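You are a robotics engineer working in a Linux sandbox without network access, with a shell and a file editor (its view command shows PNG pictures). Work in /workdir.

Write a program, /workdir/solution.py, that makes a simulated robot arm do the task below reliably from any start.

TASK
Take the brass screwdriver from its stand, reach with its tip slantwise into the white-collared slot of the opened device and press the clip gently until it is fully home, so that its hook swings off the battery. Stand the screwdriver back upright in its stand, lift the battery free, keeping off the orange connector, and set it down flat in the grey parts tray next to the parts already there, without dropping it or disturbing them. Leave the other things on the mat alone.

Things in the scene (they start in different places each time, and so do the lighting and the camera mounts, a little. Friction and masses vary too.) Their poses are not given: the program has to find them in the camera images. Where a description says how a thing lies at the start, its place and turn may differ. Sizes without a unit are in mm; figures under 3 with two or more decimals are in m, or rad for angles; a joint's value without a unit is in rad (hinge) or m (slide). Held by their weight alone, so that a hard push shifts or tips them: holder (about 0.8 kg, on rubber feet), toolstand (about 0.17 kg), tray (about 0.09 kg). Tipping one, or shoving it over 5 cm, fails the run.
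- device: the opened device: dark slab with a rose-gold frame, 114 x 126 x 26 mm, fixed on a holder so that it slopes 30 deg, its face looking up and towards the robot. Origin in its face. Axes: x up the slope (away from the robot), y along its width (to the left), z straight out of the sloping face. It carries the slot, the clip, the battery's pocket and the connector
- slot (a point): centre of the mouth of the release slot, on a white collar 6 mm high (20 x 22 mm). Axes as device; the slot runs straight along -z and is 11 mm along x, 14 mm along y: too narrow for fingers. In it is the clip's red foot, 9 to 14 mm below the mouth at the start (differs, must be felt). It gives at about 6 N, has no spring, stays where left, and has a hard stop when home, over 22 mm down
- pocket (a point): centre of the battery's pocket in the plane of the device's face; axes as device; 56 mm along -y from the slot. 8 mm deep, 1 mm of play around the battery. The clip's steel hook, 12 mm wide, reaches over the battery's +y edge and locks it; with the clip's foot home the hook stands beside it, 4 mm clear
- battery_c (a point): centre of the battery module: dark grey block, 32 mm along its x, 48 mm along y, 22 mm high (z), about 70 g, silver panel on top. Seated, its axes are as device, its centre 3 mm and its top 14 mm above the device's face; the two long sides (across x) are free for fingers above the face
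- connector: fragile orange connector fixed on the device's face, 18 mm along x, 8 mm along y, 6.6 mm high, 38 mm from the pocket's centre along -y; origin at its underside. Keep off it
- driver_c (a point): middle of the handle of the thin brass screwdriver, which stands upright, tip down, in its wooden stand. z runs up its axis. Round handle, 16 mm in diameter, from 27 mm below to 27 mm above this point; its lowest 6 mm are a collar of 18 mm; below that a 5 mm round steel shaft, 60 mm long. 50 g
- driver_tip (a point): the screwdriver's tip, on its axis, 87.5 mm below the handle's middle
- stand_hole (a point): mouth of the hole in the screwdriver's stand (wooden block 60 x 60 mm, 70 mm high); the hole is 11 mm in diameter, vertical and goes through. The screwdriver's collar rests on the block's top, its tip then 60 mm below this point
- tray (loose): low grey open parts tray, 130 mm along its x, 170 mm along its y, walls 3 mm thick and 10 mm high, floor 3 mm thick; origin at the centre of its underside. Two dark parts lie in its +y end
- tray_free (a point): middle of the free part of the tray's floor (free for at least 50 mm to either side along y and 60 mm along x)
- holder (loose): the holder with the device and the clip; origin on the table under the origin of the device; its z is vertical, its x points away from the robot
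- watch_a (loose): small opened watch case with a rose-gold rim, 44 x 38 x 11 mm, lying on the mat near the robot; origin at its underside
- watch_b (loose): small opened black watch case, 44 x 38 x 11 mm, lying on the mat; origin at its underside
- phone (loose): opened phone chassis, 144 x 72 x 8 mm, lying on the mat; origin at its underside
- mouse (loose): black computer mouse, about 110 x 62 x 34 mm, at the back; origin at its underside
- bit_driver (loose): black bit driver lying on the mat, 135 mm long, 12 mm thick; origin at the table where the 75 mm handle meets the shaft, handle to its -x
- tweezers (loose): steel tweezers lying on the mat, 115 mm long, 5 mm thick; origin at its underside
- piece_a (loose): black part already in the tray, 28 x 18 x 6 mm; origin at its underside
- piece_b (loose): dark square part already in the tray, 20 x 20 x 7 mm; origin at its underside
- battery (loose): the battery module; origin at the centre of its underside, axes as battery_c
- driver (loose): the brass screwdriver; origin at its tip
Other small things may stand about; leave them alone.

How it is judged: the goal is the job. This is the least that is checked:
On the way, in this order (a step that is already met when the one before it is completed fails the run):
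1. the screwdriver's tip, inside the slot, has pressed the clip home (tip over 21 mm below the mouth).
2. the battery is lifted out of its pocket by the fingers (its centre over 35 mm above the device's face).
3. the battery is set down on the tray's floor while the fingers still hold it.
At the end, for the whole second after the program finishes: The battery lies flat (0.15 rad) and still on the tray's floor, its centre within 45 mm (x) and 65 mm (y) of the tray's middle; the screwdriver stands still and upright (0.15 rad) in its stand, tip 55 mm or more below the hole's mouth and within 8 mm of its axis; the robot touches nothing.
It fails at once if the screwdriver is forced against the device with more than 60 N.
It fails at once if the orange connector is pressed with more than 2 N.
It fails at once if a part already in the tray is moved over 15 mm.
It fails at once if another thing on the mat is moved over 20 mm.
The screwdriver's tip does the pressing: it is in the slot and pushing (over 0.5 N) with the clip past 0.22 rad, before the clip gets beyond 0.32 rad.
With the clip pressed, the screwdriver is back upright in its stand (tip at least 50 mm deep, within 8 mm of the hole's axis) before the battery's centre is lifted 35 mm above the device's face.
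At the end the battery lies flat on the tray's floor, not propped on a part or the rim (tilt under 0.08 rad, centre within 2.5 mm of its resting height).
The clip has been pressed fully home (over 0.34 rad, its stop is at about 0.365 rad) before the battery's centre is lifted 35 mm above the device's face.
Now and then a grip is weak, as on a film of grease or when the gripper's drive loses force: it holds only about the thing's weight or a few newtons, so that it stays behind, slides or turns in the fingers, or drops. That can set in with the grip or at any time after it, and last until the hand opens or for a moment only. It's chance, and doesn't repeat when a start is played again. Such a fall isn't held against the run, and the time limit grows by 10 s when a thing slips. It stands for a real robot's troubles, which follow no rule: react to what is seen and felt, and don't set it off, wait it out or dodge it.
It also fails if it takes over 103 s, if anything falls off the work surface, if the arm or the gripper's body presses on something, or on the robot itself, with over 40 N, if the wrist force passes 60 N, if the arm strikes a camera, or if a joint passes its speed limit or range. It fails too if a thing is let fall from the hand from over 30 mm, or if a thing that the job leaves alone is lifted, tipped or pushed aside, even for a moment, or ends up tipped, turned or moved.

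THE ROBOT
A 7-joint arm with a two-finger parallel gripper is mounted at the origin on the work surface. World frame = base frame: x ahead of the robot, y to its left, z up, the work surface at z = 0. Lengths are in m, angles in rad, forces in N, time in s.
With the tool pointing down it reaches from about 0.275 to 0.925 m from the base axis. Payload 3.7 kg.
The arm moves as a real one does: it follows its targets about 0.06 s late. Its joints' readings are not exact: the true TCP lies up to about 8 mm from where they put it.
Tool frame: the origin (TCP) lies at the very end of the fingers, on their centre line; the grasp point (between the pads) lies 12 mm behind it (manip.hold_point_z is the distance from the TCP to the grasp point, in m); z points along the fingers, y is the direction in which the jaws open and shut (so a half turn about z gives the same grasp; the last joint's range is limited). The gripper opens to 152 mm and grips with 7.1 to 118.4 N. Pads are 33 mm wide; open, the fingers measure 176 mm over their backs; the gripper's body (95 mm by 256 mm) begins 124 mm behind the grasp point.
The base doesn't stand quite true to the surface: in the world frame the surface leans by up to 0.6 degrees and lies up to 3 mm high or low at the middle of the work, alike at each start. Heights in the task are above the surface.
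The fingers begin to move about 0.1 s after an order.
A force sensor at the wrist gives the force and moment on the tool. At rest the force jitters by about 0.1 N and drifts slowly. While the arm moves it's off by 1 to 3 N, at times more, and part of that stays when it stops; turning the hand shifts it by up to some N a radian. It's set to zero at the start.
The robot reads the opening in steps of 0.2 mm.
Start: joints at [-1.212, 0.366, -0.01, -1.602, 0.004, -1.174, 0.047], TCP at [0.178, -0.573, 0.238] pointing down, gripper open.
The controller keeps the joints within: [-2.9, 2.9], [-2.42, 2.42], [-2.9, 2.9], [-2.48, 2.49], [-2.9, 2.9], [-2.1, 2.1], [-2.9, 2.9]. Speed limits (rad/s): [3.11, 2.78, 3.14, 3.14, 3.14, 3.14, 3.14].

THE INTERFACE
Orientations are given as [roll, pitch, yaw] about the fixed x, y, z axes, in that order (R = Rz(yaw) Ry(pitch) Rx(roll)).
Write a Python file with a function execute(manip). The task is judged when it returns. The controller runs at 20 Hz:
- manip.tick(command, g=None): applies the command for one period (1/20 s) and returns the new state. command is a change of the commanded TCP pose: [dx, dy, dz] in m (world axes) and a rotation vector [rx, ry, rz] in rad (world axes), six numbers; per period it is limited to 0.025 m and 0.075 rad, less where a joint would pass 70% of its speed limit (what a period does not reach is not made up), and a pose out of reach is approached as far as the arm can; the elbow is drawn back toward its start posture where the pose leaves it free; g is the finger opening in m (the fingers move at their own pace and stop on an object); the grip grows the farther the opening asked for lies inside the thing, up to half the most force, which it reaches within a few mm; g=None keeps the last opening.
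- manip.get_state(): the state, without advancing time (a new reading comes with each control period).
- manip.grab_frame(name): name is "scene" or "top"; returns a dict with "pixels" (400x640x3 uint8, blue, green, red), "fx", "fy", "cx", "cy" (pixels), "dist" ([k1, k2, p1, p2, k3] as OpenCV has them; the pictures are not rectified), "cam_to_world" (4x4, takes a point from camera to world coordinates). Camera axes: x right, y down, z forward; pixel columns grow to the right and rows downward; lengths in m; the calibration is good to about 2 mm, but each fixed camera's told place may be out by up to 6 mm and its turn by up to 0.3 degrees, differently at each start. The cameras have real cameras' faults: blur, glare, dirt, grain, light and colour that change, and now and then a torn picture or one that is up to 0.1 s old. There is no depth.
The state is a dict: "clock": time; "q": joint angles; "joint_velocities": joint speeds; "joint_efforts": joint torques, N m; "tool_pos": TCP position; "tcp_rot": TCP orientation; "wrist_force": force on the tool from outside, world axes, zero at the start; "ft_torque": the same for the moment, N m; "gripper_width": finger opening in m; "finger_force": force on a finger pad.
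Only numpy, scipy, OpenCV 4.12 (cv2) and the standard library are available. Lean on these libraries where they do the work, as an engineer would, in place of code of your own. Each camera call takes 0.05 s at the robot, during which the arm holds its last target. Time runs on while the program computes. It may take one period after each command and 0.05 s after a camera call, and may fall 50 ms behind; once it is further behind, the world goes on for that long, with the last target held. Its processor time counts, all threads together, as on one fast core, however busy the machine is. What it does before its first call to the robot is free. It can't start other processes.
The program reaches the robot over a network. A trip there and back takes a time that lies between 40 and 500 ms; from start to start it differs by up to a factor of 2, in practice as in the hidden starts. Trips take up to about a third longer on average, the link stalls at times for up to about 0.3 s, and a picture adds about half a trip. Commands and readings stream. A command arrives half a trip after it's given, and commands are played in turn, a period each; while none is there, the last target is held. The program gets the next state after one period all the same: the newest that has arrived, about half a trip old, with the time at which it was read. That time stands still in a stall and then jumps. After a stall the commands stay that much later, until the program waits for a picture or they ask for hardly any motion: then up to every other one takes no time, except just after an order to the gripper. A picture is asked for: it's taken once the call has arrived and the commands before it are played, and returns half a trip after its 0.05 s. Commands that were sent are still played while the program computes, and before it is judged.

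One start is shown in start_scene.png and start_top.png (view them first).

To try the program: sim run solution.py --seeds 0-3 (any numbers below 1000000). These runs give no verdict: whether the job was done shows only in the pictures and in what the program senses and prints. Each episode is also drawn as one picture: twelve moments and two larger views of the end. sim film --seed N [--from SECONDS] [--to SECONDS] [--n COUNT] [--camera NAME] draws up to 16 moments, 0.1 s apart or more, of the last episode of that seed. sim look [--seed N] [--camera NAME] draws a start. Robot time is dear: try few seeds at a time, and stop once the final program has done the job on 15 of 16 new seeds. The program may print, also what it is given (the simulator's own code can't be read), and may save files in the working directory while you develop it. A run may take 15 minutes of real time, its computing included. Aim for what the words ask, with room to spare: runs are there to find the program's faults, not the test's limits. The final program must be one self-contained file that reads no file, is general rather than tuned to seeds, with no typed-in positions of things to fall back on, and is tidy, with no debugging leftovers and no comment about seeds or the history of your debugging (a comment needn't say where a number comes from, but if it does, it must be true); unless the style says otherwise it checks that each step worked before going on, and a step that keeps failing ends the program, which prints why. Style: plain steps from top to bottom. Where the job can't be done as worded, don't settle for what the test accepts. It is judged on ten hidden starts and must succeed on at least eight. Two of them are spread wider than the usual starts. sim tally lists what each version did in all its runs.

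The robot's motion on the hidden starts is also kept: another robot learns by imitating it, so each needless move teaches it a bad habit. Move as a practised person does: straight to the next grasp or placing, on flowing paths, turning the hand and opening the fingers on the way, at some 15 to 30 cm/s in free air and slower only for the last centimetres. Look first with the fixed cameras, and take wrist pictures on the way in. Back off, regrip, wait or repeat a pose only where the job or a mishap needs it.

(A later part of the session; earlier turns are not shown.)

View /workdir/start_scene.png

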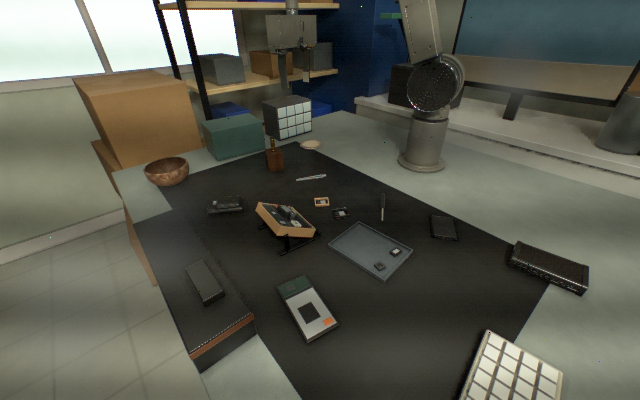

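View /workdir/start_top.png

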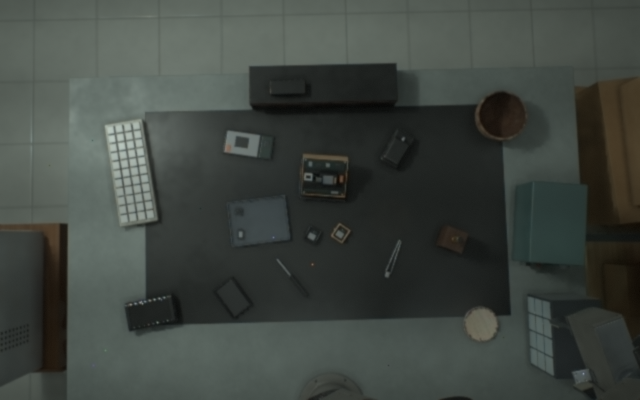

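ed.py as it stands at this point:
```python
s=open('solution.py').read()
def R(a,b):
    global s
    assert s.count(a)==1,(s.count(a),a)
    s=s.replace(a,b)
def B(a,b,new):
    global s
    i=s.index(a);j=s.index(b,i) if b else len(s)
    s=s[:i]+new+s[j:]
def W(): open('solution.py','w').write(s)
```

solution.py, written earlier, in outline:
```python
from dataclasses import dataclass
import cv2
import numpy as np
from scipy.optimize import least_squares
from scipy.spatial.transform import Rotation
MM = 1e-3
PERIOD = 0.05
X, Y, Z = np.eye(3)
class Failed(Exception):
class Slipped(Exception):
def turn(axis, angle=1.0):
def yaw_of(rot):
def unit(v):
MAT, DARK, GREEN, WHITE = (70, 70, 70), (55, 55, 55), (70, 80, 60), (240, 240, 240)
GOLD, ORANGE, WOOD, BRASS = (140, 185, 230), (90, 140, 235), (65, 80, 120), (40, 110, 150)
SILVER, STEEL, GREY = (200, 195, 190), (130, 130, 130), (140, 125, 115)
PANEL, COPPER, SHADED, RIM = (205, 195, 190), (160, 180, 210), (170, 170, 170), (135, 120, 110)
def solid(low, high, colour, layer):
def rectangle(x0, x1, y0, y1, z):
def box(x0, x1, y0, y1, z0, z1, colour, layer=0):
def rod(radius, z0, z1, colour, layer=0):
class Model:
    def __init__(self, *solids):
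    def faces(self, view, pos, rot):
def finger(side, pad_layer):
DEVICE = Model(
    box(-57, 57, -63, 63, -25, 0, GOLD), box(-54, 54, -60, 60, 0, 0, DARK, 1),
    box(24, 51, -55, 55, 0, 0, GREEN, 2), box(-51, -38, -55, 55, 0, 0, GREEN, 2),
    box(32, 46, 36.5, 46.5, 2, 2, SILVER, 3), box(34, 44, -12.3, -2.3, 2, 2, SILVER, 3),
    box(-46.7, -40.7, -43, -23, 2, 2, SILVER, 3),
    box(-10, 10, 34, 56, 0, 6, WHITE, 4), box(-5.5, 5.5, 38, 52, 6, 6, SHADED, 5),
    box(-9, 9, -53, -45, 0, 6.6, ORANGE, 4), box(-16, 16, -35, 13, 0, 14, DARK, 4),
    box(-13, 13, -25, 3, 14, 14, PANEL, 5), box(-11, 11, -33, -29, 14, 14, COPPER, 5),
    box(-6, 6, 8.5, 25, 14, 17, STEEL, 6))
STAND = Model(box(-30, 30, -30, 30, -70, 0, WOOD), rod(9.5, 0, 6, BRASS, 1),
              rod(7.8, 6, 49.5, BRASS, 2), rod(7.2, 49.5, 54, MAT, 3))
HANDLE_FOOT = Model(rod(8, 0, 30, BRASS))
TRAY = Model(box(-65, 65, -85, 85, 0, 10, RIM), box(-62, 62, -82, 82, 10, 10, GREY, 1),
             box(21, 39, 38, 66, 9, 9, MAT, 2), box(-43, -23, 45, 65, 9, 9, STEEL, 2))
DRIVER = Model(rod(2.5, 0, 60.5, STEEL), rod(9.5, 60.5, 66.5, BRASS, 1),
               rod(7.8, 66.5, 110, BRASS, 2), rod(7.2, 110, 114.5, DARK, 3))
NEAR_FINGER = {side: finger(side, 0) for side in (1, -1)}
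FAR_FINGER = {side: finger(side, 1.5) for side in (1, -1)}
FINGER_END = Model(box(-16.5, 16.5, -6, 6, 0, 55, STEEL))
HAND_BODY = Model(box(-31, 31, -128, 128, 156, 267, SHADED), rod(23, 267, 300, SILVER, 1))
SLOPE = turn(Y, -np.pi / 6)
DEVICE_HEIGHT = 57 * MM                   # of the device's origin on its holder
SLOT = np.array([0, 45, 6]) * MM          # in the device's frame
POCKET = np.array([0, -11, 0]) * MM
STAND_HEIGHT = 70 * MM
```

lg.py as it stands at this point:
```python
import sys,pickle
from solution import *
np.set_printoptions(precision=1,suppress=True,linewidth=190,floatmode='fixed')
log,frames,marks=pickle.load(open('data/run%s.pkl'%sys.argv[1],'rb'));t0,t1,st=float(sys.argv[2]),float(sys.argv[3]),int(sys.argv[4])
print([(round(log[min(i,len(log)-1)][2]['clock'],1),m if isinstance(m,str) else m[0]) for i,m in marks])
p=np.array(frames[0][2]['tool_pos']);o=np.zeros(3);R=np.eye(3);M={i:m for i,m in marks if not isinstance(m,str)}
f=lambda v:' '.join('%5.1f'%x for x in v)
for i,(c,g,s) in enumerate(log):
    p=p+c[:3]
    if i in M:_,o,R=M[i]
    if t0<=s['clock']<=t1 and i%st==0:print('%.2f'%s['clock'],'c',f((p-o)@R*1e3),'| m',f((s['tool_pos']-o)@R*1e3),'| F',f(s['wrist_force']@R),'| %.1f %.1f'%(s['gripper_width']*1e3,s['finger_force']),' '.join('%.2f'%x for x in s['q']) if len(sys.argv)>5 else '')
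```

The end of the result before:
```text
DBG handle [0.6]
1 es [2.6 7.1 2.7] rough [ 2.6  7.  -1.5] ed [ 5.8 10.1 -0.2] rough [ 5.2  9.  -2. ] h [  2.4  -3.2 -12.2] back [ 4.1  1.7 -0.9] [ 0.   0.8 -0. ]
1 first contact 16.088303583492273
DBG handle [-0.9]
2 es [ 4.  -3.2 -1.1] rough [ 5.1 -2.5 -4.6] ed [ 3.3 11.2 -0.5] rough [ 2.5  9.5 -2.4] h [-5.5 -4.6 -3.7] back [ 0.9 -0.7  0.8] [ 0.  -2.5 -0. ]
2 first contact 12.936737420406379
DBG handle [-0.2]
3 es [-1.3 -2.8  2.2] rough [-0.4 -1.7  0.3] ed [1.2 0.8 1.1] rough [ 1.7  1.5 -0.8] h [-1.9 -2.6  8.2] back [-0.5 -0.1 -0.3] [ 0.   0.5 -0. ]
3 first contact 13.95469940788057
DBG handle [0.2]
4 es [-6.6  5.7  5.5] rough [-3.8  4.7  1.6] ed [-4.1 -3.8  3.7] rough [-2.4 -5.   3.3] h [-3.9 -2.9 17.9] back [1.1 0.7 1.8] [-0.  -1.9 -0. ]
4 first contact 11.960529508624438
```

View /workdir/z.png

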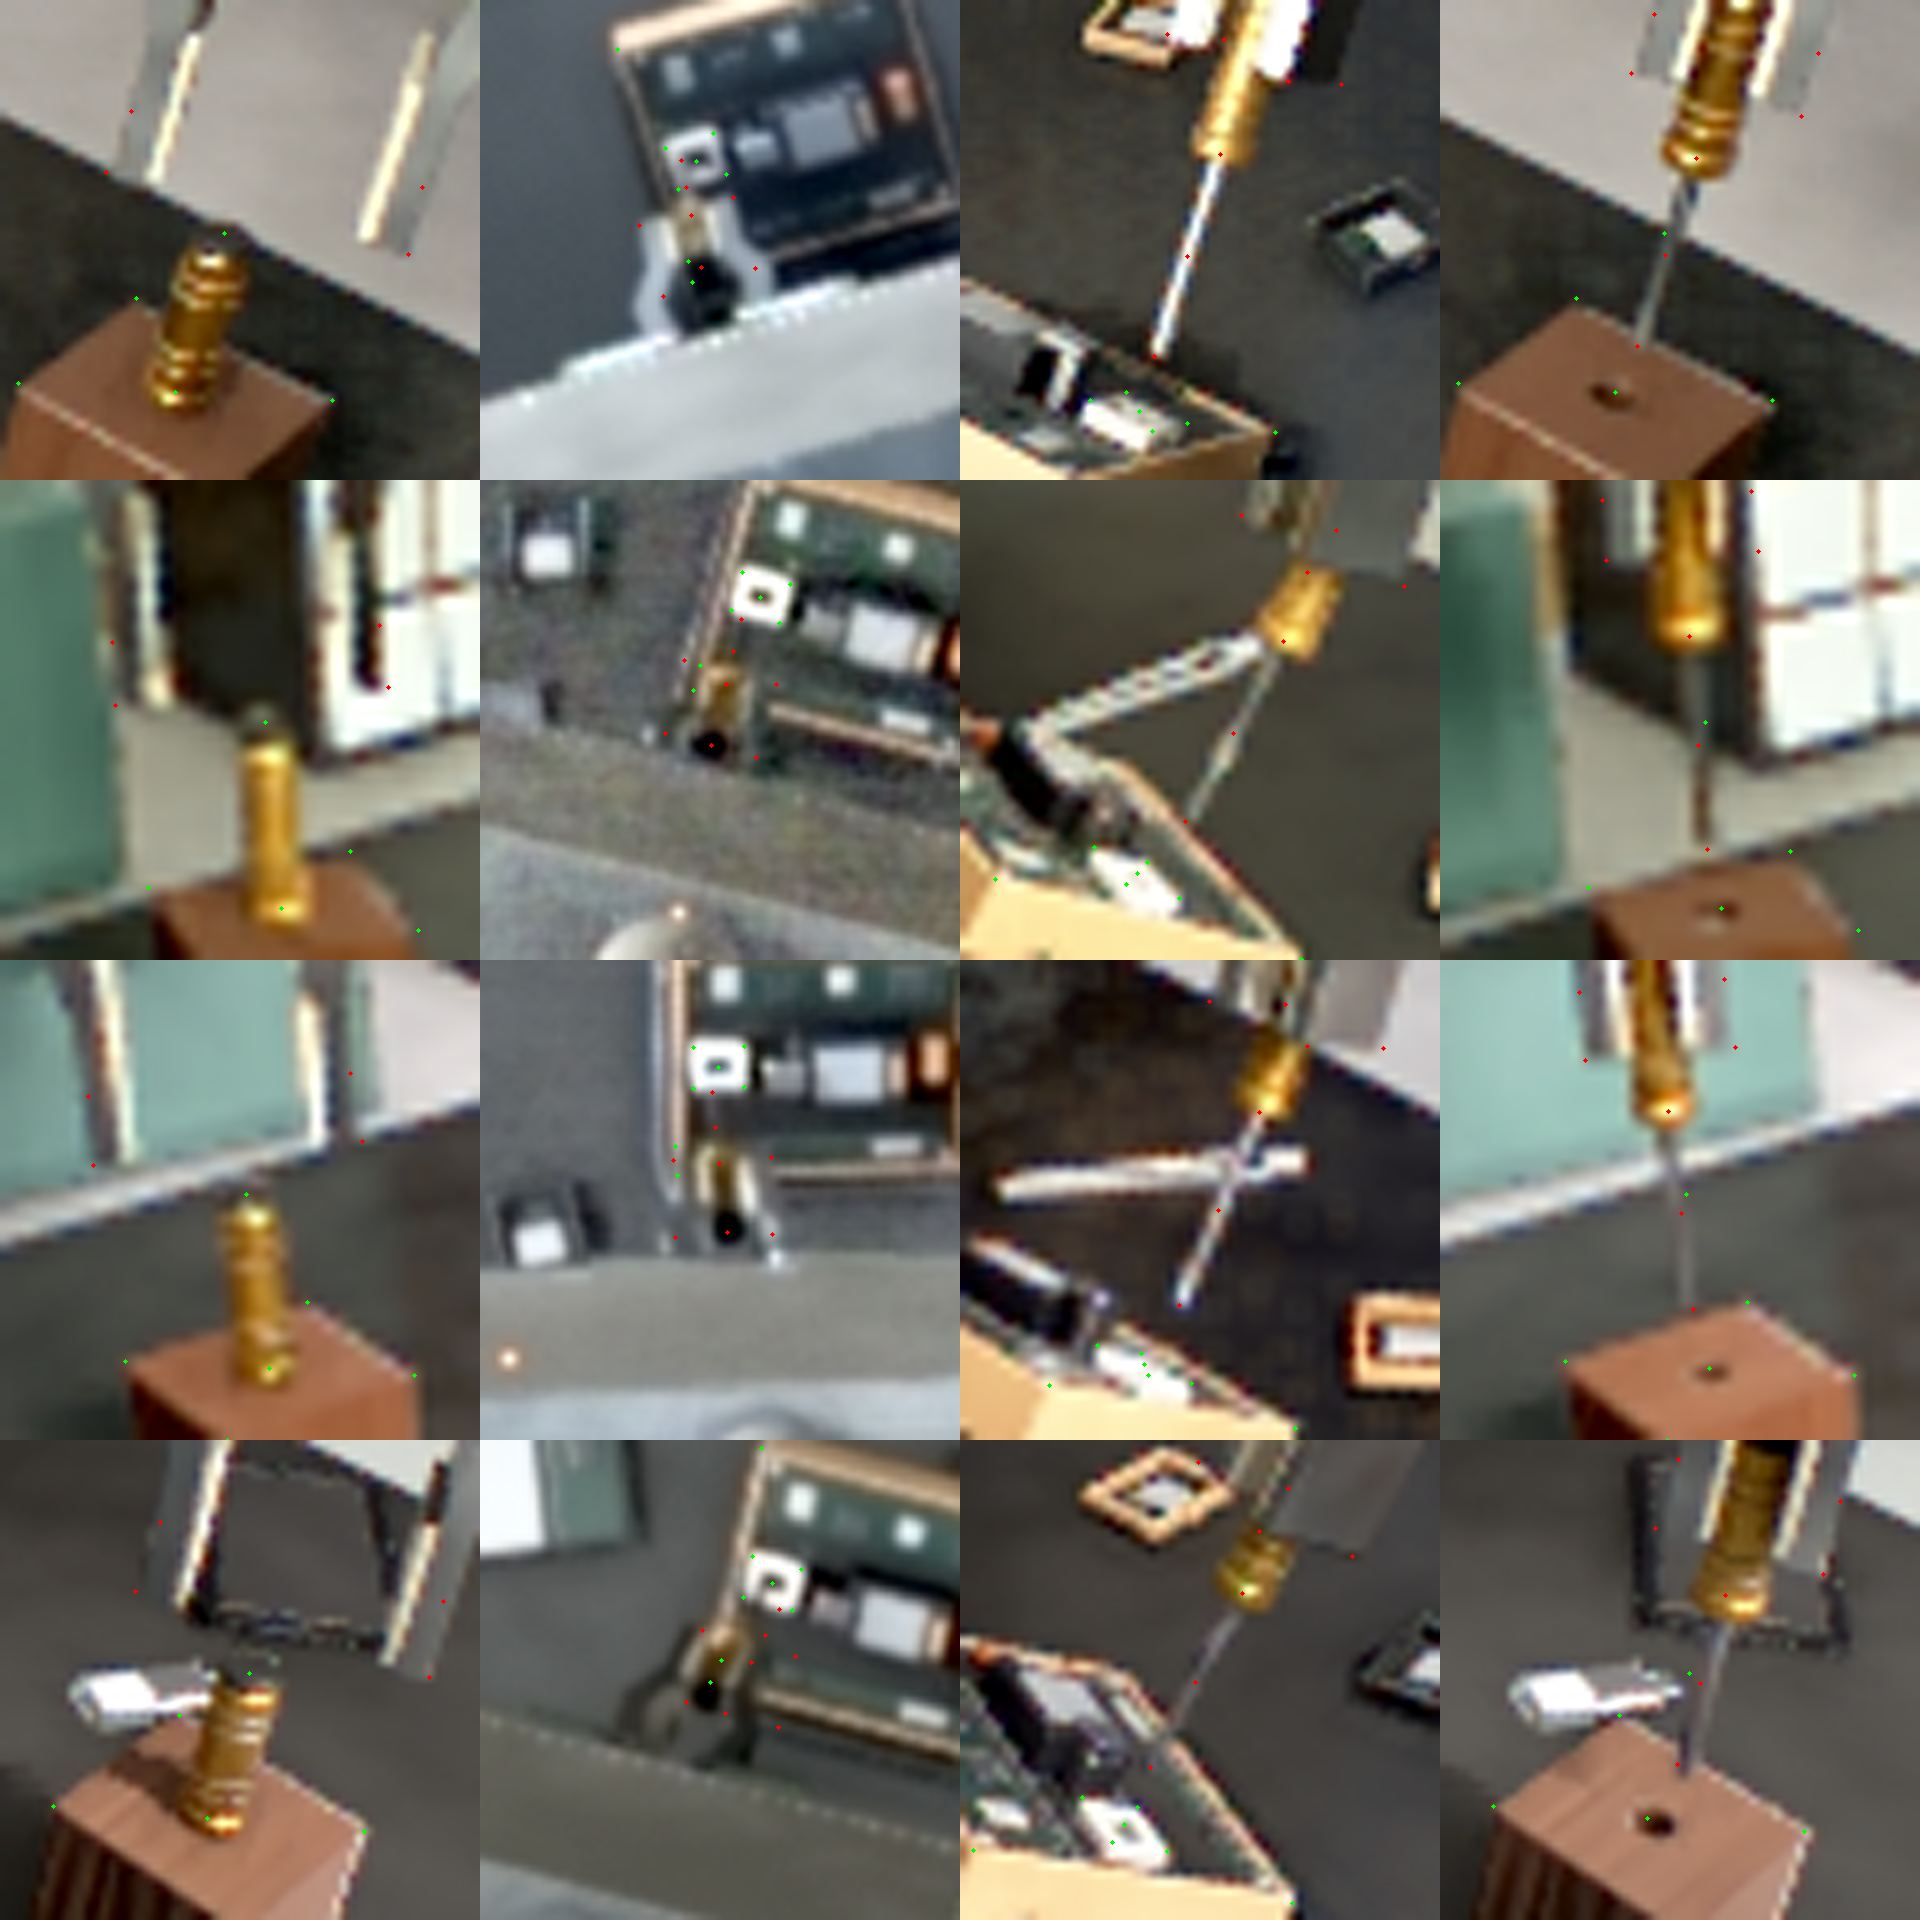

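```bash
cd /workdir; export OPENBLAS_NUM_THREADS=1; cat > t11.py <<'E'
import sys,pickle,time
import solution as S_
from solution import *
from scipy.optimize import minimize
np.set_printoptions(precision=1,suppress=True,linewidth=190)
f0=S_.fit
def fit2(m,s,st):
    a=f0(m,s,st);c=lambda q:np.hypot(1.5,m(a+q*st)).sum()
    r=minimize(c,np.zeros(len(s)),method='Nelder-Mead',options=dict(initial_simplex=np.vstack([np.zeros(len(s)),2*np.eye(len(s))]),xatol=.1,fatol=1))
    print('   moved',(a-s)*1e3,'more',r.x*st*1e3,'gain %.0f'%(c(0*st)-r.fun));return a+r.x*st
T=[]
for sd in (1,4):
    log,frames,marks=pickle.load(open('data/run%s.pkl'%sd,'rb'))
    S=[(View(n,f),Reading(s)) for n,f,s,i in frames];views=[S[0][0],S[1][0]];empty={v.name:v for v in views};S_.fit=fit2
    dev,st=locate(views,DEVICE_KIND),locate(views,STAND_KIND);h0=np.array([0,0,-np.interp(np.linalg.norm(dev.pos[:2]),[.45,.65],[.3,0])])
    print('hand');e,_=measure_hand(S[2:3],empty,st,np.zeros(3));e2,h=measure_hand(S[3:5],empty,dev,e,h0);measure_hand(S[5:6],empty,st,e,h,True)
    for k,near,hh in((3,dev,h),(4,dev,h),(5,st,h)):
        v,r=S[k];ee=rough_error(S[k:k+1],empty,near,hh,e);fc=hand_faces(v,r.pos+ee+near.bias[v.name],r.rot,r.width,hh);c,sz=window(fc,10);sz[:]=sz.max();kk=640/sz[0]
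        im=cv2.resize(cut(v.image,c,sz),(640,640),interpolation=cv2.INTER_CUBIC).clip(0,255).astype('u1')
        for o,_ in fc:cv2.polylines(im,[((o-c+.5)*kk).astype('i4')],True,(0,0,255))
        T.append(im)
cv2.imwrite('z.png',np.vstack([np.hstack(T[:3]),np.hstack(T[3:])]))
E
python3 t11.py
```

View /workdir/z.png

```text
   moved [ -1.6   1.5 -87.6] more [-0.1  0.2  7.3] gain 9
   moved [-0.  -0.1 -2.7] more [ 0.  -0.   0.1] gain 1
   moved [ -1.1  -0.4 -73.3] more [ 0.1 -0.4 -0.8] gain 18
   moved [0. 0. 0.] more [-0.  0. -0.] gain 1
   moved [ 1.5 -2.9  5.5] more [ 0.3  0.3 -0.7] gain 8
   moved [0. 0. 0.] more [-0.1 -0.2 10.4] gain 7
   moved [ 1.1  1.2 32.6] more [0.7 0.3 8.1] gain 12
   moved [ 0.1  0.1 -0.5] more [ 0.2 -0.  -1.9] gain 1
hand
   moved [ 0.3 -2.5] more [ 0.1 -0.4] gain 20
   moved [-0.3  0.2  3.5] more [-0.   0.2  0.6] gain 5
   moved [-3.6 -3.5] more [-0.1  0.1] gain 9
   moved [ 0.5 -2.6] more [-0.  -0.2] gain 11
   moved [ -0.8   1.1   2.    2.1  -0.3 -16.7] more [ 0.1  0.1 -0.2  0.5  0.9  9.9] gain 9
   moved [0.9 1.5] more [-0.   0.6] gain 52
   moved [-0.2 -0.4  0.6  0.  -1.1 -0. ] more [ 0.2  0.1 -0.2 -0.   0.4  0.1] gain 6
   moved [-3.6 -3.4] more [-0.1  0. ] gain 3
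   moved [ 0.3 -2.8] more [-0.2 -0.3] gain 32
   moved [0.9 1.5] more [-0.   0.6] gain 52
   moved [  1.4   0.4 -88.4] more [ 0.1  0.1 -0.9] gain 4
   moved [-0. -0.  0.] more [-0. -0. -0.] gain 0
   moved [ -0.8  -1.8 -75.6] more [-0.   0.1 -4.7] gain 15
   moved [0. 0. 0.] more [ 0.  0. -0.] gain 2
   moved [ -0.6  -1.9 -32.9] more [ 0.  -0.  13.8] gain 1
   moved [-0.   0.  -0.8] more [0. 0. 0.] gain 0
   moved [  3.6  -0.5 -19.3] more [ 0.  -0.   0.7] gain 0
   moved [-0. -0. -0.] more [-0.2 -0.2  1.3] gain 2
hand
   moved [ 0.7 -2.2] more [-0.1 -0.2] gain 13
   moved [-1.  -1.3  3.8] more [0.9 0.1 0.3] gain 10
   moved [ 0.3 -3.3] more [12.3 -3.1] gain 625
   moved [2.9 2.5] more [0.4 0.9] gain 73
   moved [-2.1  0.8 -0.6  2.7 -2.  14.6] more [-0.6  0.3 -0.6  0.9  0.5 -3.5] gain 48
   moved [1.3 3.9] more [0.5 0.8] gain 137
   moved [-1.1 -1.1  3.1 -0.  -3.5 -0. ] more [ 0.1  0.   0.   0.   0.1 -0.1] gain 1
   moved [ 0.4 -3.3] more [11.7 -2.6] gain 613
   moved [2.9 2.5] more [0.5 0.9] gain 62
   moved [1.3 3.9] more [0.5 0.8] gain 137
```

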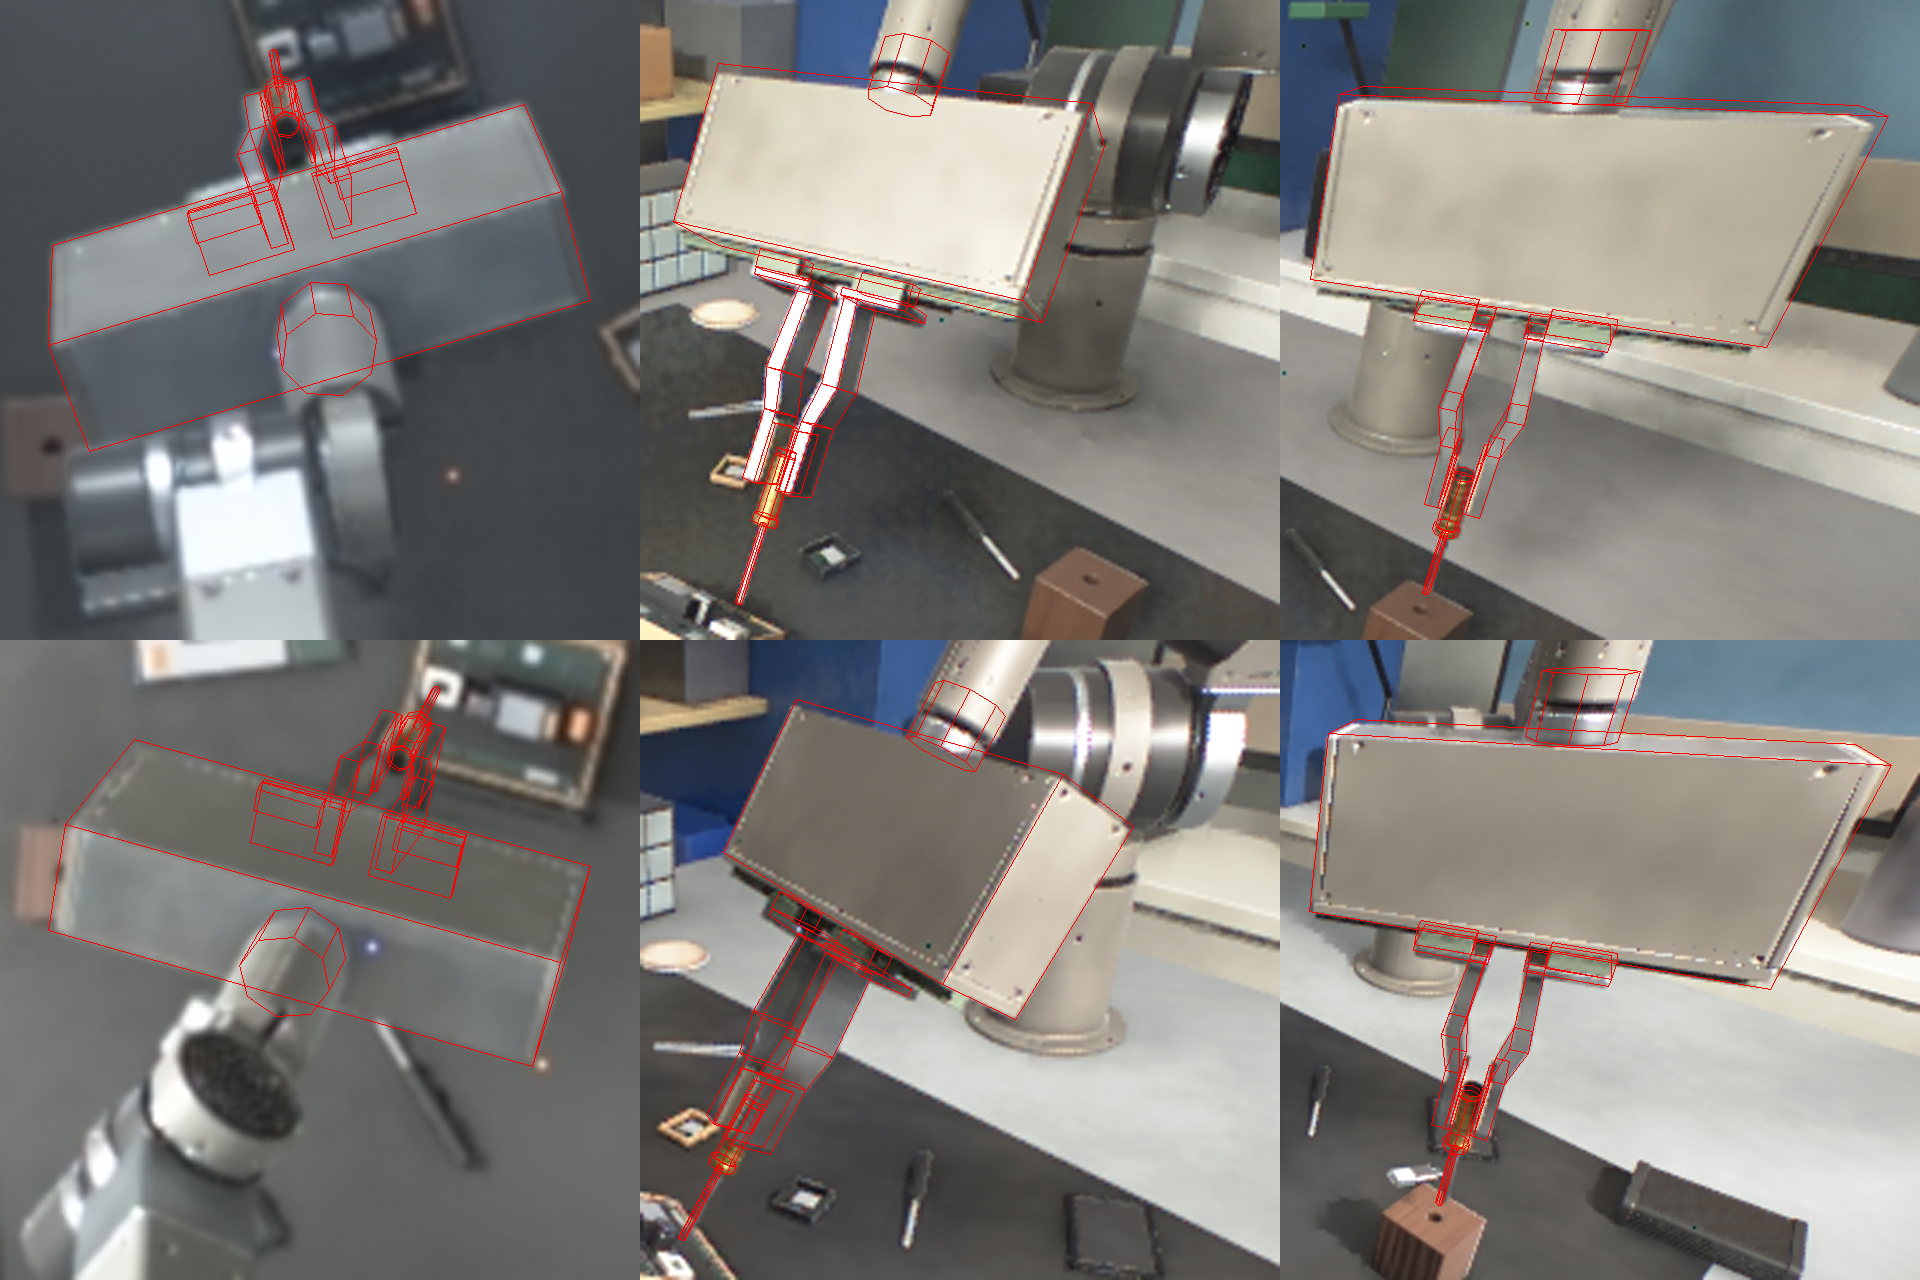

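```bash
cd /workdir; export OPENBLAS_NUM_THREADS=1; python3 - <<'E'
from ed import *
B("def sight_axes","def rough_error",'''def sight_axes(view, point, sideways):
    """Axes across the camera's line of sight to the point, the first nearest to sideways; then the line itself."""
    ray = unit(point - view.eye)
    up = unit(np.cross(ray, sideways))
    return np.array([np.cross(up, ray), up, ray])


''')
R("across = sight_axes(view, reading.pos)","across = sight_axes(view, reading.pos, reading.rot[:, 1])[:2]")
R("""        for steps in [(a, 0) for a in (-12, -6, 0, 6, 12)], [(0, a) for a in (-7, 0, 7)]:
            shift = best_of(shift + np.array(steps) * MM,""","""        for axis, reach in ((0, 1), 12), ((1, 0), 16), ((0, 1), 4), ((1, 0), 8):
            shift = best_of(shift + np.outer(range(-reach, reach + 1, 4), axis) * MM,""")
R("Model(box(-31, 31, -128, 128, 156, 267, SHADED), rod(23, 267, 300, SILVER, 1))","Model(box(9, 18, -124, 124, 150, 156, DARK), box(-31, 31, -127, 127, 156, 266, SHADED, 1),\n                  rod(23, 266, 300, SILVER, 2))")
R("9 * [(q - likely) / spread])","9 * [np.r_[axes @ (q - likely)[:3], (q - likely)[3:]] / spread])")
R("    spread = np.full(3, 2 * MM)\n","    axes = sight_axes(shots[-1][0], shots[-1][1].pos, shots[-1][1].rot[:, 1])\n    spread = np.array([3, 3, 2 if len(shots) > 1 else 0.1]) * MM\n")
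R("sight_axes(shots[0][0], shots[0][1].pos)[0], np","axes[0], np")
R("    q = fit(misfit, q, np.array([0.8 * MM] * 5 + [0.012])[:len(q)])\n","    for _ in range(2):\n        patches = [patch_at_tips(shot, q) for shot in shots]\n        q = fit(misfit, q, np.array([0.8 * MM] * 5 + [0.012])[:len(q)])\n")
R("sight_axes(view, stand.pos)[0]","unit(np.cross(stand.pos - view.eye, Z))")
W()
E
cat > t12.py <<'E'
import pickle,solution as S_
from solution import *
np.set_printoptions(precision=2,suppress=True,linewidth=190)
O={'top':[],'scene':[]}
for i in range(12):
    d=pickle.load(open('data/s%d.pkl'%i,'rb'))[0];views=[View(n,d[n][0]) for n in('top','scene')];t=locate(views,DEVICE_KIND)
    for v in views:O[v.name].append((v,DEVICE.faces(v,t.pos+t.bias[v.name],t.rot)))
c0=S_.coverage
for n in O:
  for b,a in((.3,0),(.45,0),(.55,0),(.7,0),(.9,0),(.45,.3),(.55,.5),(.7,.5),(.9,.5),(.7,1),(1.1,1)):
    def c(f,co,s,bl):
        x=c0(f,co,s,b);return x+a*(x-cv2.GaussianBlur(x,(0,0),1.5))
    S_.coverage=c;r=np.array([Patch(v,f).noise for v,f in O[n]]);print(n,b,a,r.mean().round(2),r.round(1))
E
python3 t12.py; python3 ov.py 1 2 3 4 | grep -v first
```

```text
top 0.3 0 9.81 [ 7.7  7.8 10.  10.6 10.1 10.8 11.7 10.9  4.2 14.1 10.8  9. ]
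top 0.45 0 8.95 [ 7.1  7.1  9.1  9.8  9.1  9.8 10.7  9.8  3.8 13.2  9.7  8.3]
top 0.55 0 8.08 [ 6.5  6.4  8.2  9.   8.   8.8  9.6  8.6  3.4 12.2  8.7  7.7]
top 0.7 0 7.2 [ 5.9  5.7  7.3  8.1  6.9  7.7  8.5  7.4  3.  11.3  7.6  7. ]
top 0.9 0 6.77 [ 5.7  5.2  6.8  7.7  6.4  7.2  8.   6.8  2.8 10.7  7.1  6.6]
top 0.45 0.3 9.77 [ 7.6  7.9  9.9 10.7 10.  10.8 11.6 10.8  4.2 14.1 10.7  9. ]
top 0.55 0.5 9.24 [ 7.3  7.6  9.4 10.2  9.3 10.2 10.9 10.   3.9 13.5 10.   8.6]
top 0.7 0.5 8.08 [ 6.5  6.7  8.2  9.1  7.9  8.8  9.5  8.4  3.4 12.3  8.6  7.6]
top 0.9 0.5 7.24 [ 5.9  5.9  7.3  8.3  6.9  7.8  8.5  7.3  3.  11.3  7.6  7. ]
top 0.7 1 8.86 [ 7.   7.5  9.  10.   8.8  9.8 10.4  9.3  3.7 13.1  9.5  8.3]
top 1.1 1 7.35 [ 6.   6.1  7.5  8.5  6.9  8.   8.6  7.4  3.1 11.4  7.7  7. ]
scene 0.3 0 13.26 [15.6 12.4 14.3 11.4 13.8 16.  14.1 11.3 12.2 12.8 14.1 11.1]
scene 0.45 0 12.46 [14.8 11.8 13.6 10.8 12.8 15.2 13.2 10.7 11.6 11.8 13.2 10.1]
scene 0.55 0 12.02 [14.3 11.6 13.2 10.5 12.2 14.7 12.7 10.4 11.3 11.1 12.7  9.6]
scene 0.7 0 12.12 [14.5 11.6 13.3 10.8 12.3 14.8 12.9 10.5 11.4 10.8 12.8  9.8]
scene 0.9 0 12.75 [15.1 12.  13.8 11.5 13.2 15.4 13.7 11.  12.1 11.1 13.6 10.5]
scene 0.45 0.3 13.09 [15.5 12.4 14.2 11.4 13.4 15.9 13.7 11.1 12.2 12.8 13.8 10.8]
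scene 0.55 0.5 12.68 [15.  12.3 13.8 11.1 12.8 15.4 13.2 10.7 11.9 12.3 13.3 10.3]
scene 0.7 0.5 12.22 [14.6 11.9 13.4 10.8 12.3 14.9 12.7 10.5 11.5 11.4 12.9  9.8]
scene 0.9 0.5 12.45 [14.8 11.9 13.5 11.2 12.7 15.1 13.2 10.7 11.7 11.1 13.3 10.1]
scene 0.7 1 12.8 [15.1 12.5 13.9 11.4 12.9 15.6 13.2 10.8 12.  12.4 13.5 10.5]
scene 1.1 1 12.94 [15.4 12.3 13.9 11.8 13.3 15.5 13.7 11.  12.2 11.6 13.9 10.6]
DBG handle [-0.5]
1 es [0.5 7.1 1.8] rough [ 2.4  6.2 -1.3] ed [ 5.7 10.1 -0.3] rough [ 5.1  9.  -1.7] h [  2.5  -3.  -10.9] back [ 3.3  1.6 -0.2] [ 0. -1. -0.]
DBG handle [0.9]
2 es [ 3.7 -3.1 -1.5] rough [ 4.7 -2.2 -4.3] ed [ 3.7 11.6  0.3] rough [ 2.4  9.9 -1.6] h [-5.4 -5.4 -0.8] back [ 0.7 -0.6  1.5] [ 0.  -2.2 -0. ]
DBG handle [0.]
3 es [-1.4 -2.6  2.2] rough [-0.7 -1.9  0.5] ed [1.2 0.9 1. ] rough [ 1.3  1.7 -0.4] h [-1.5 -2.4 13.5] back [ 0.5 -0.1  0.1] [-0.   0.2 -0. ]
DBG handle [-0.4]
4 es [-7.   5.8  5.4] rough [-4.4  4.6  1.9] ed [-2.   4.5  5.6] rough [0.8 4.5 5.3] h [ 0.7 -1.7 13.4] back [3.1 0.8 0.2] [ 0.  -0.3 -0. ]
```

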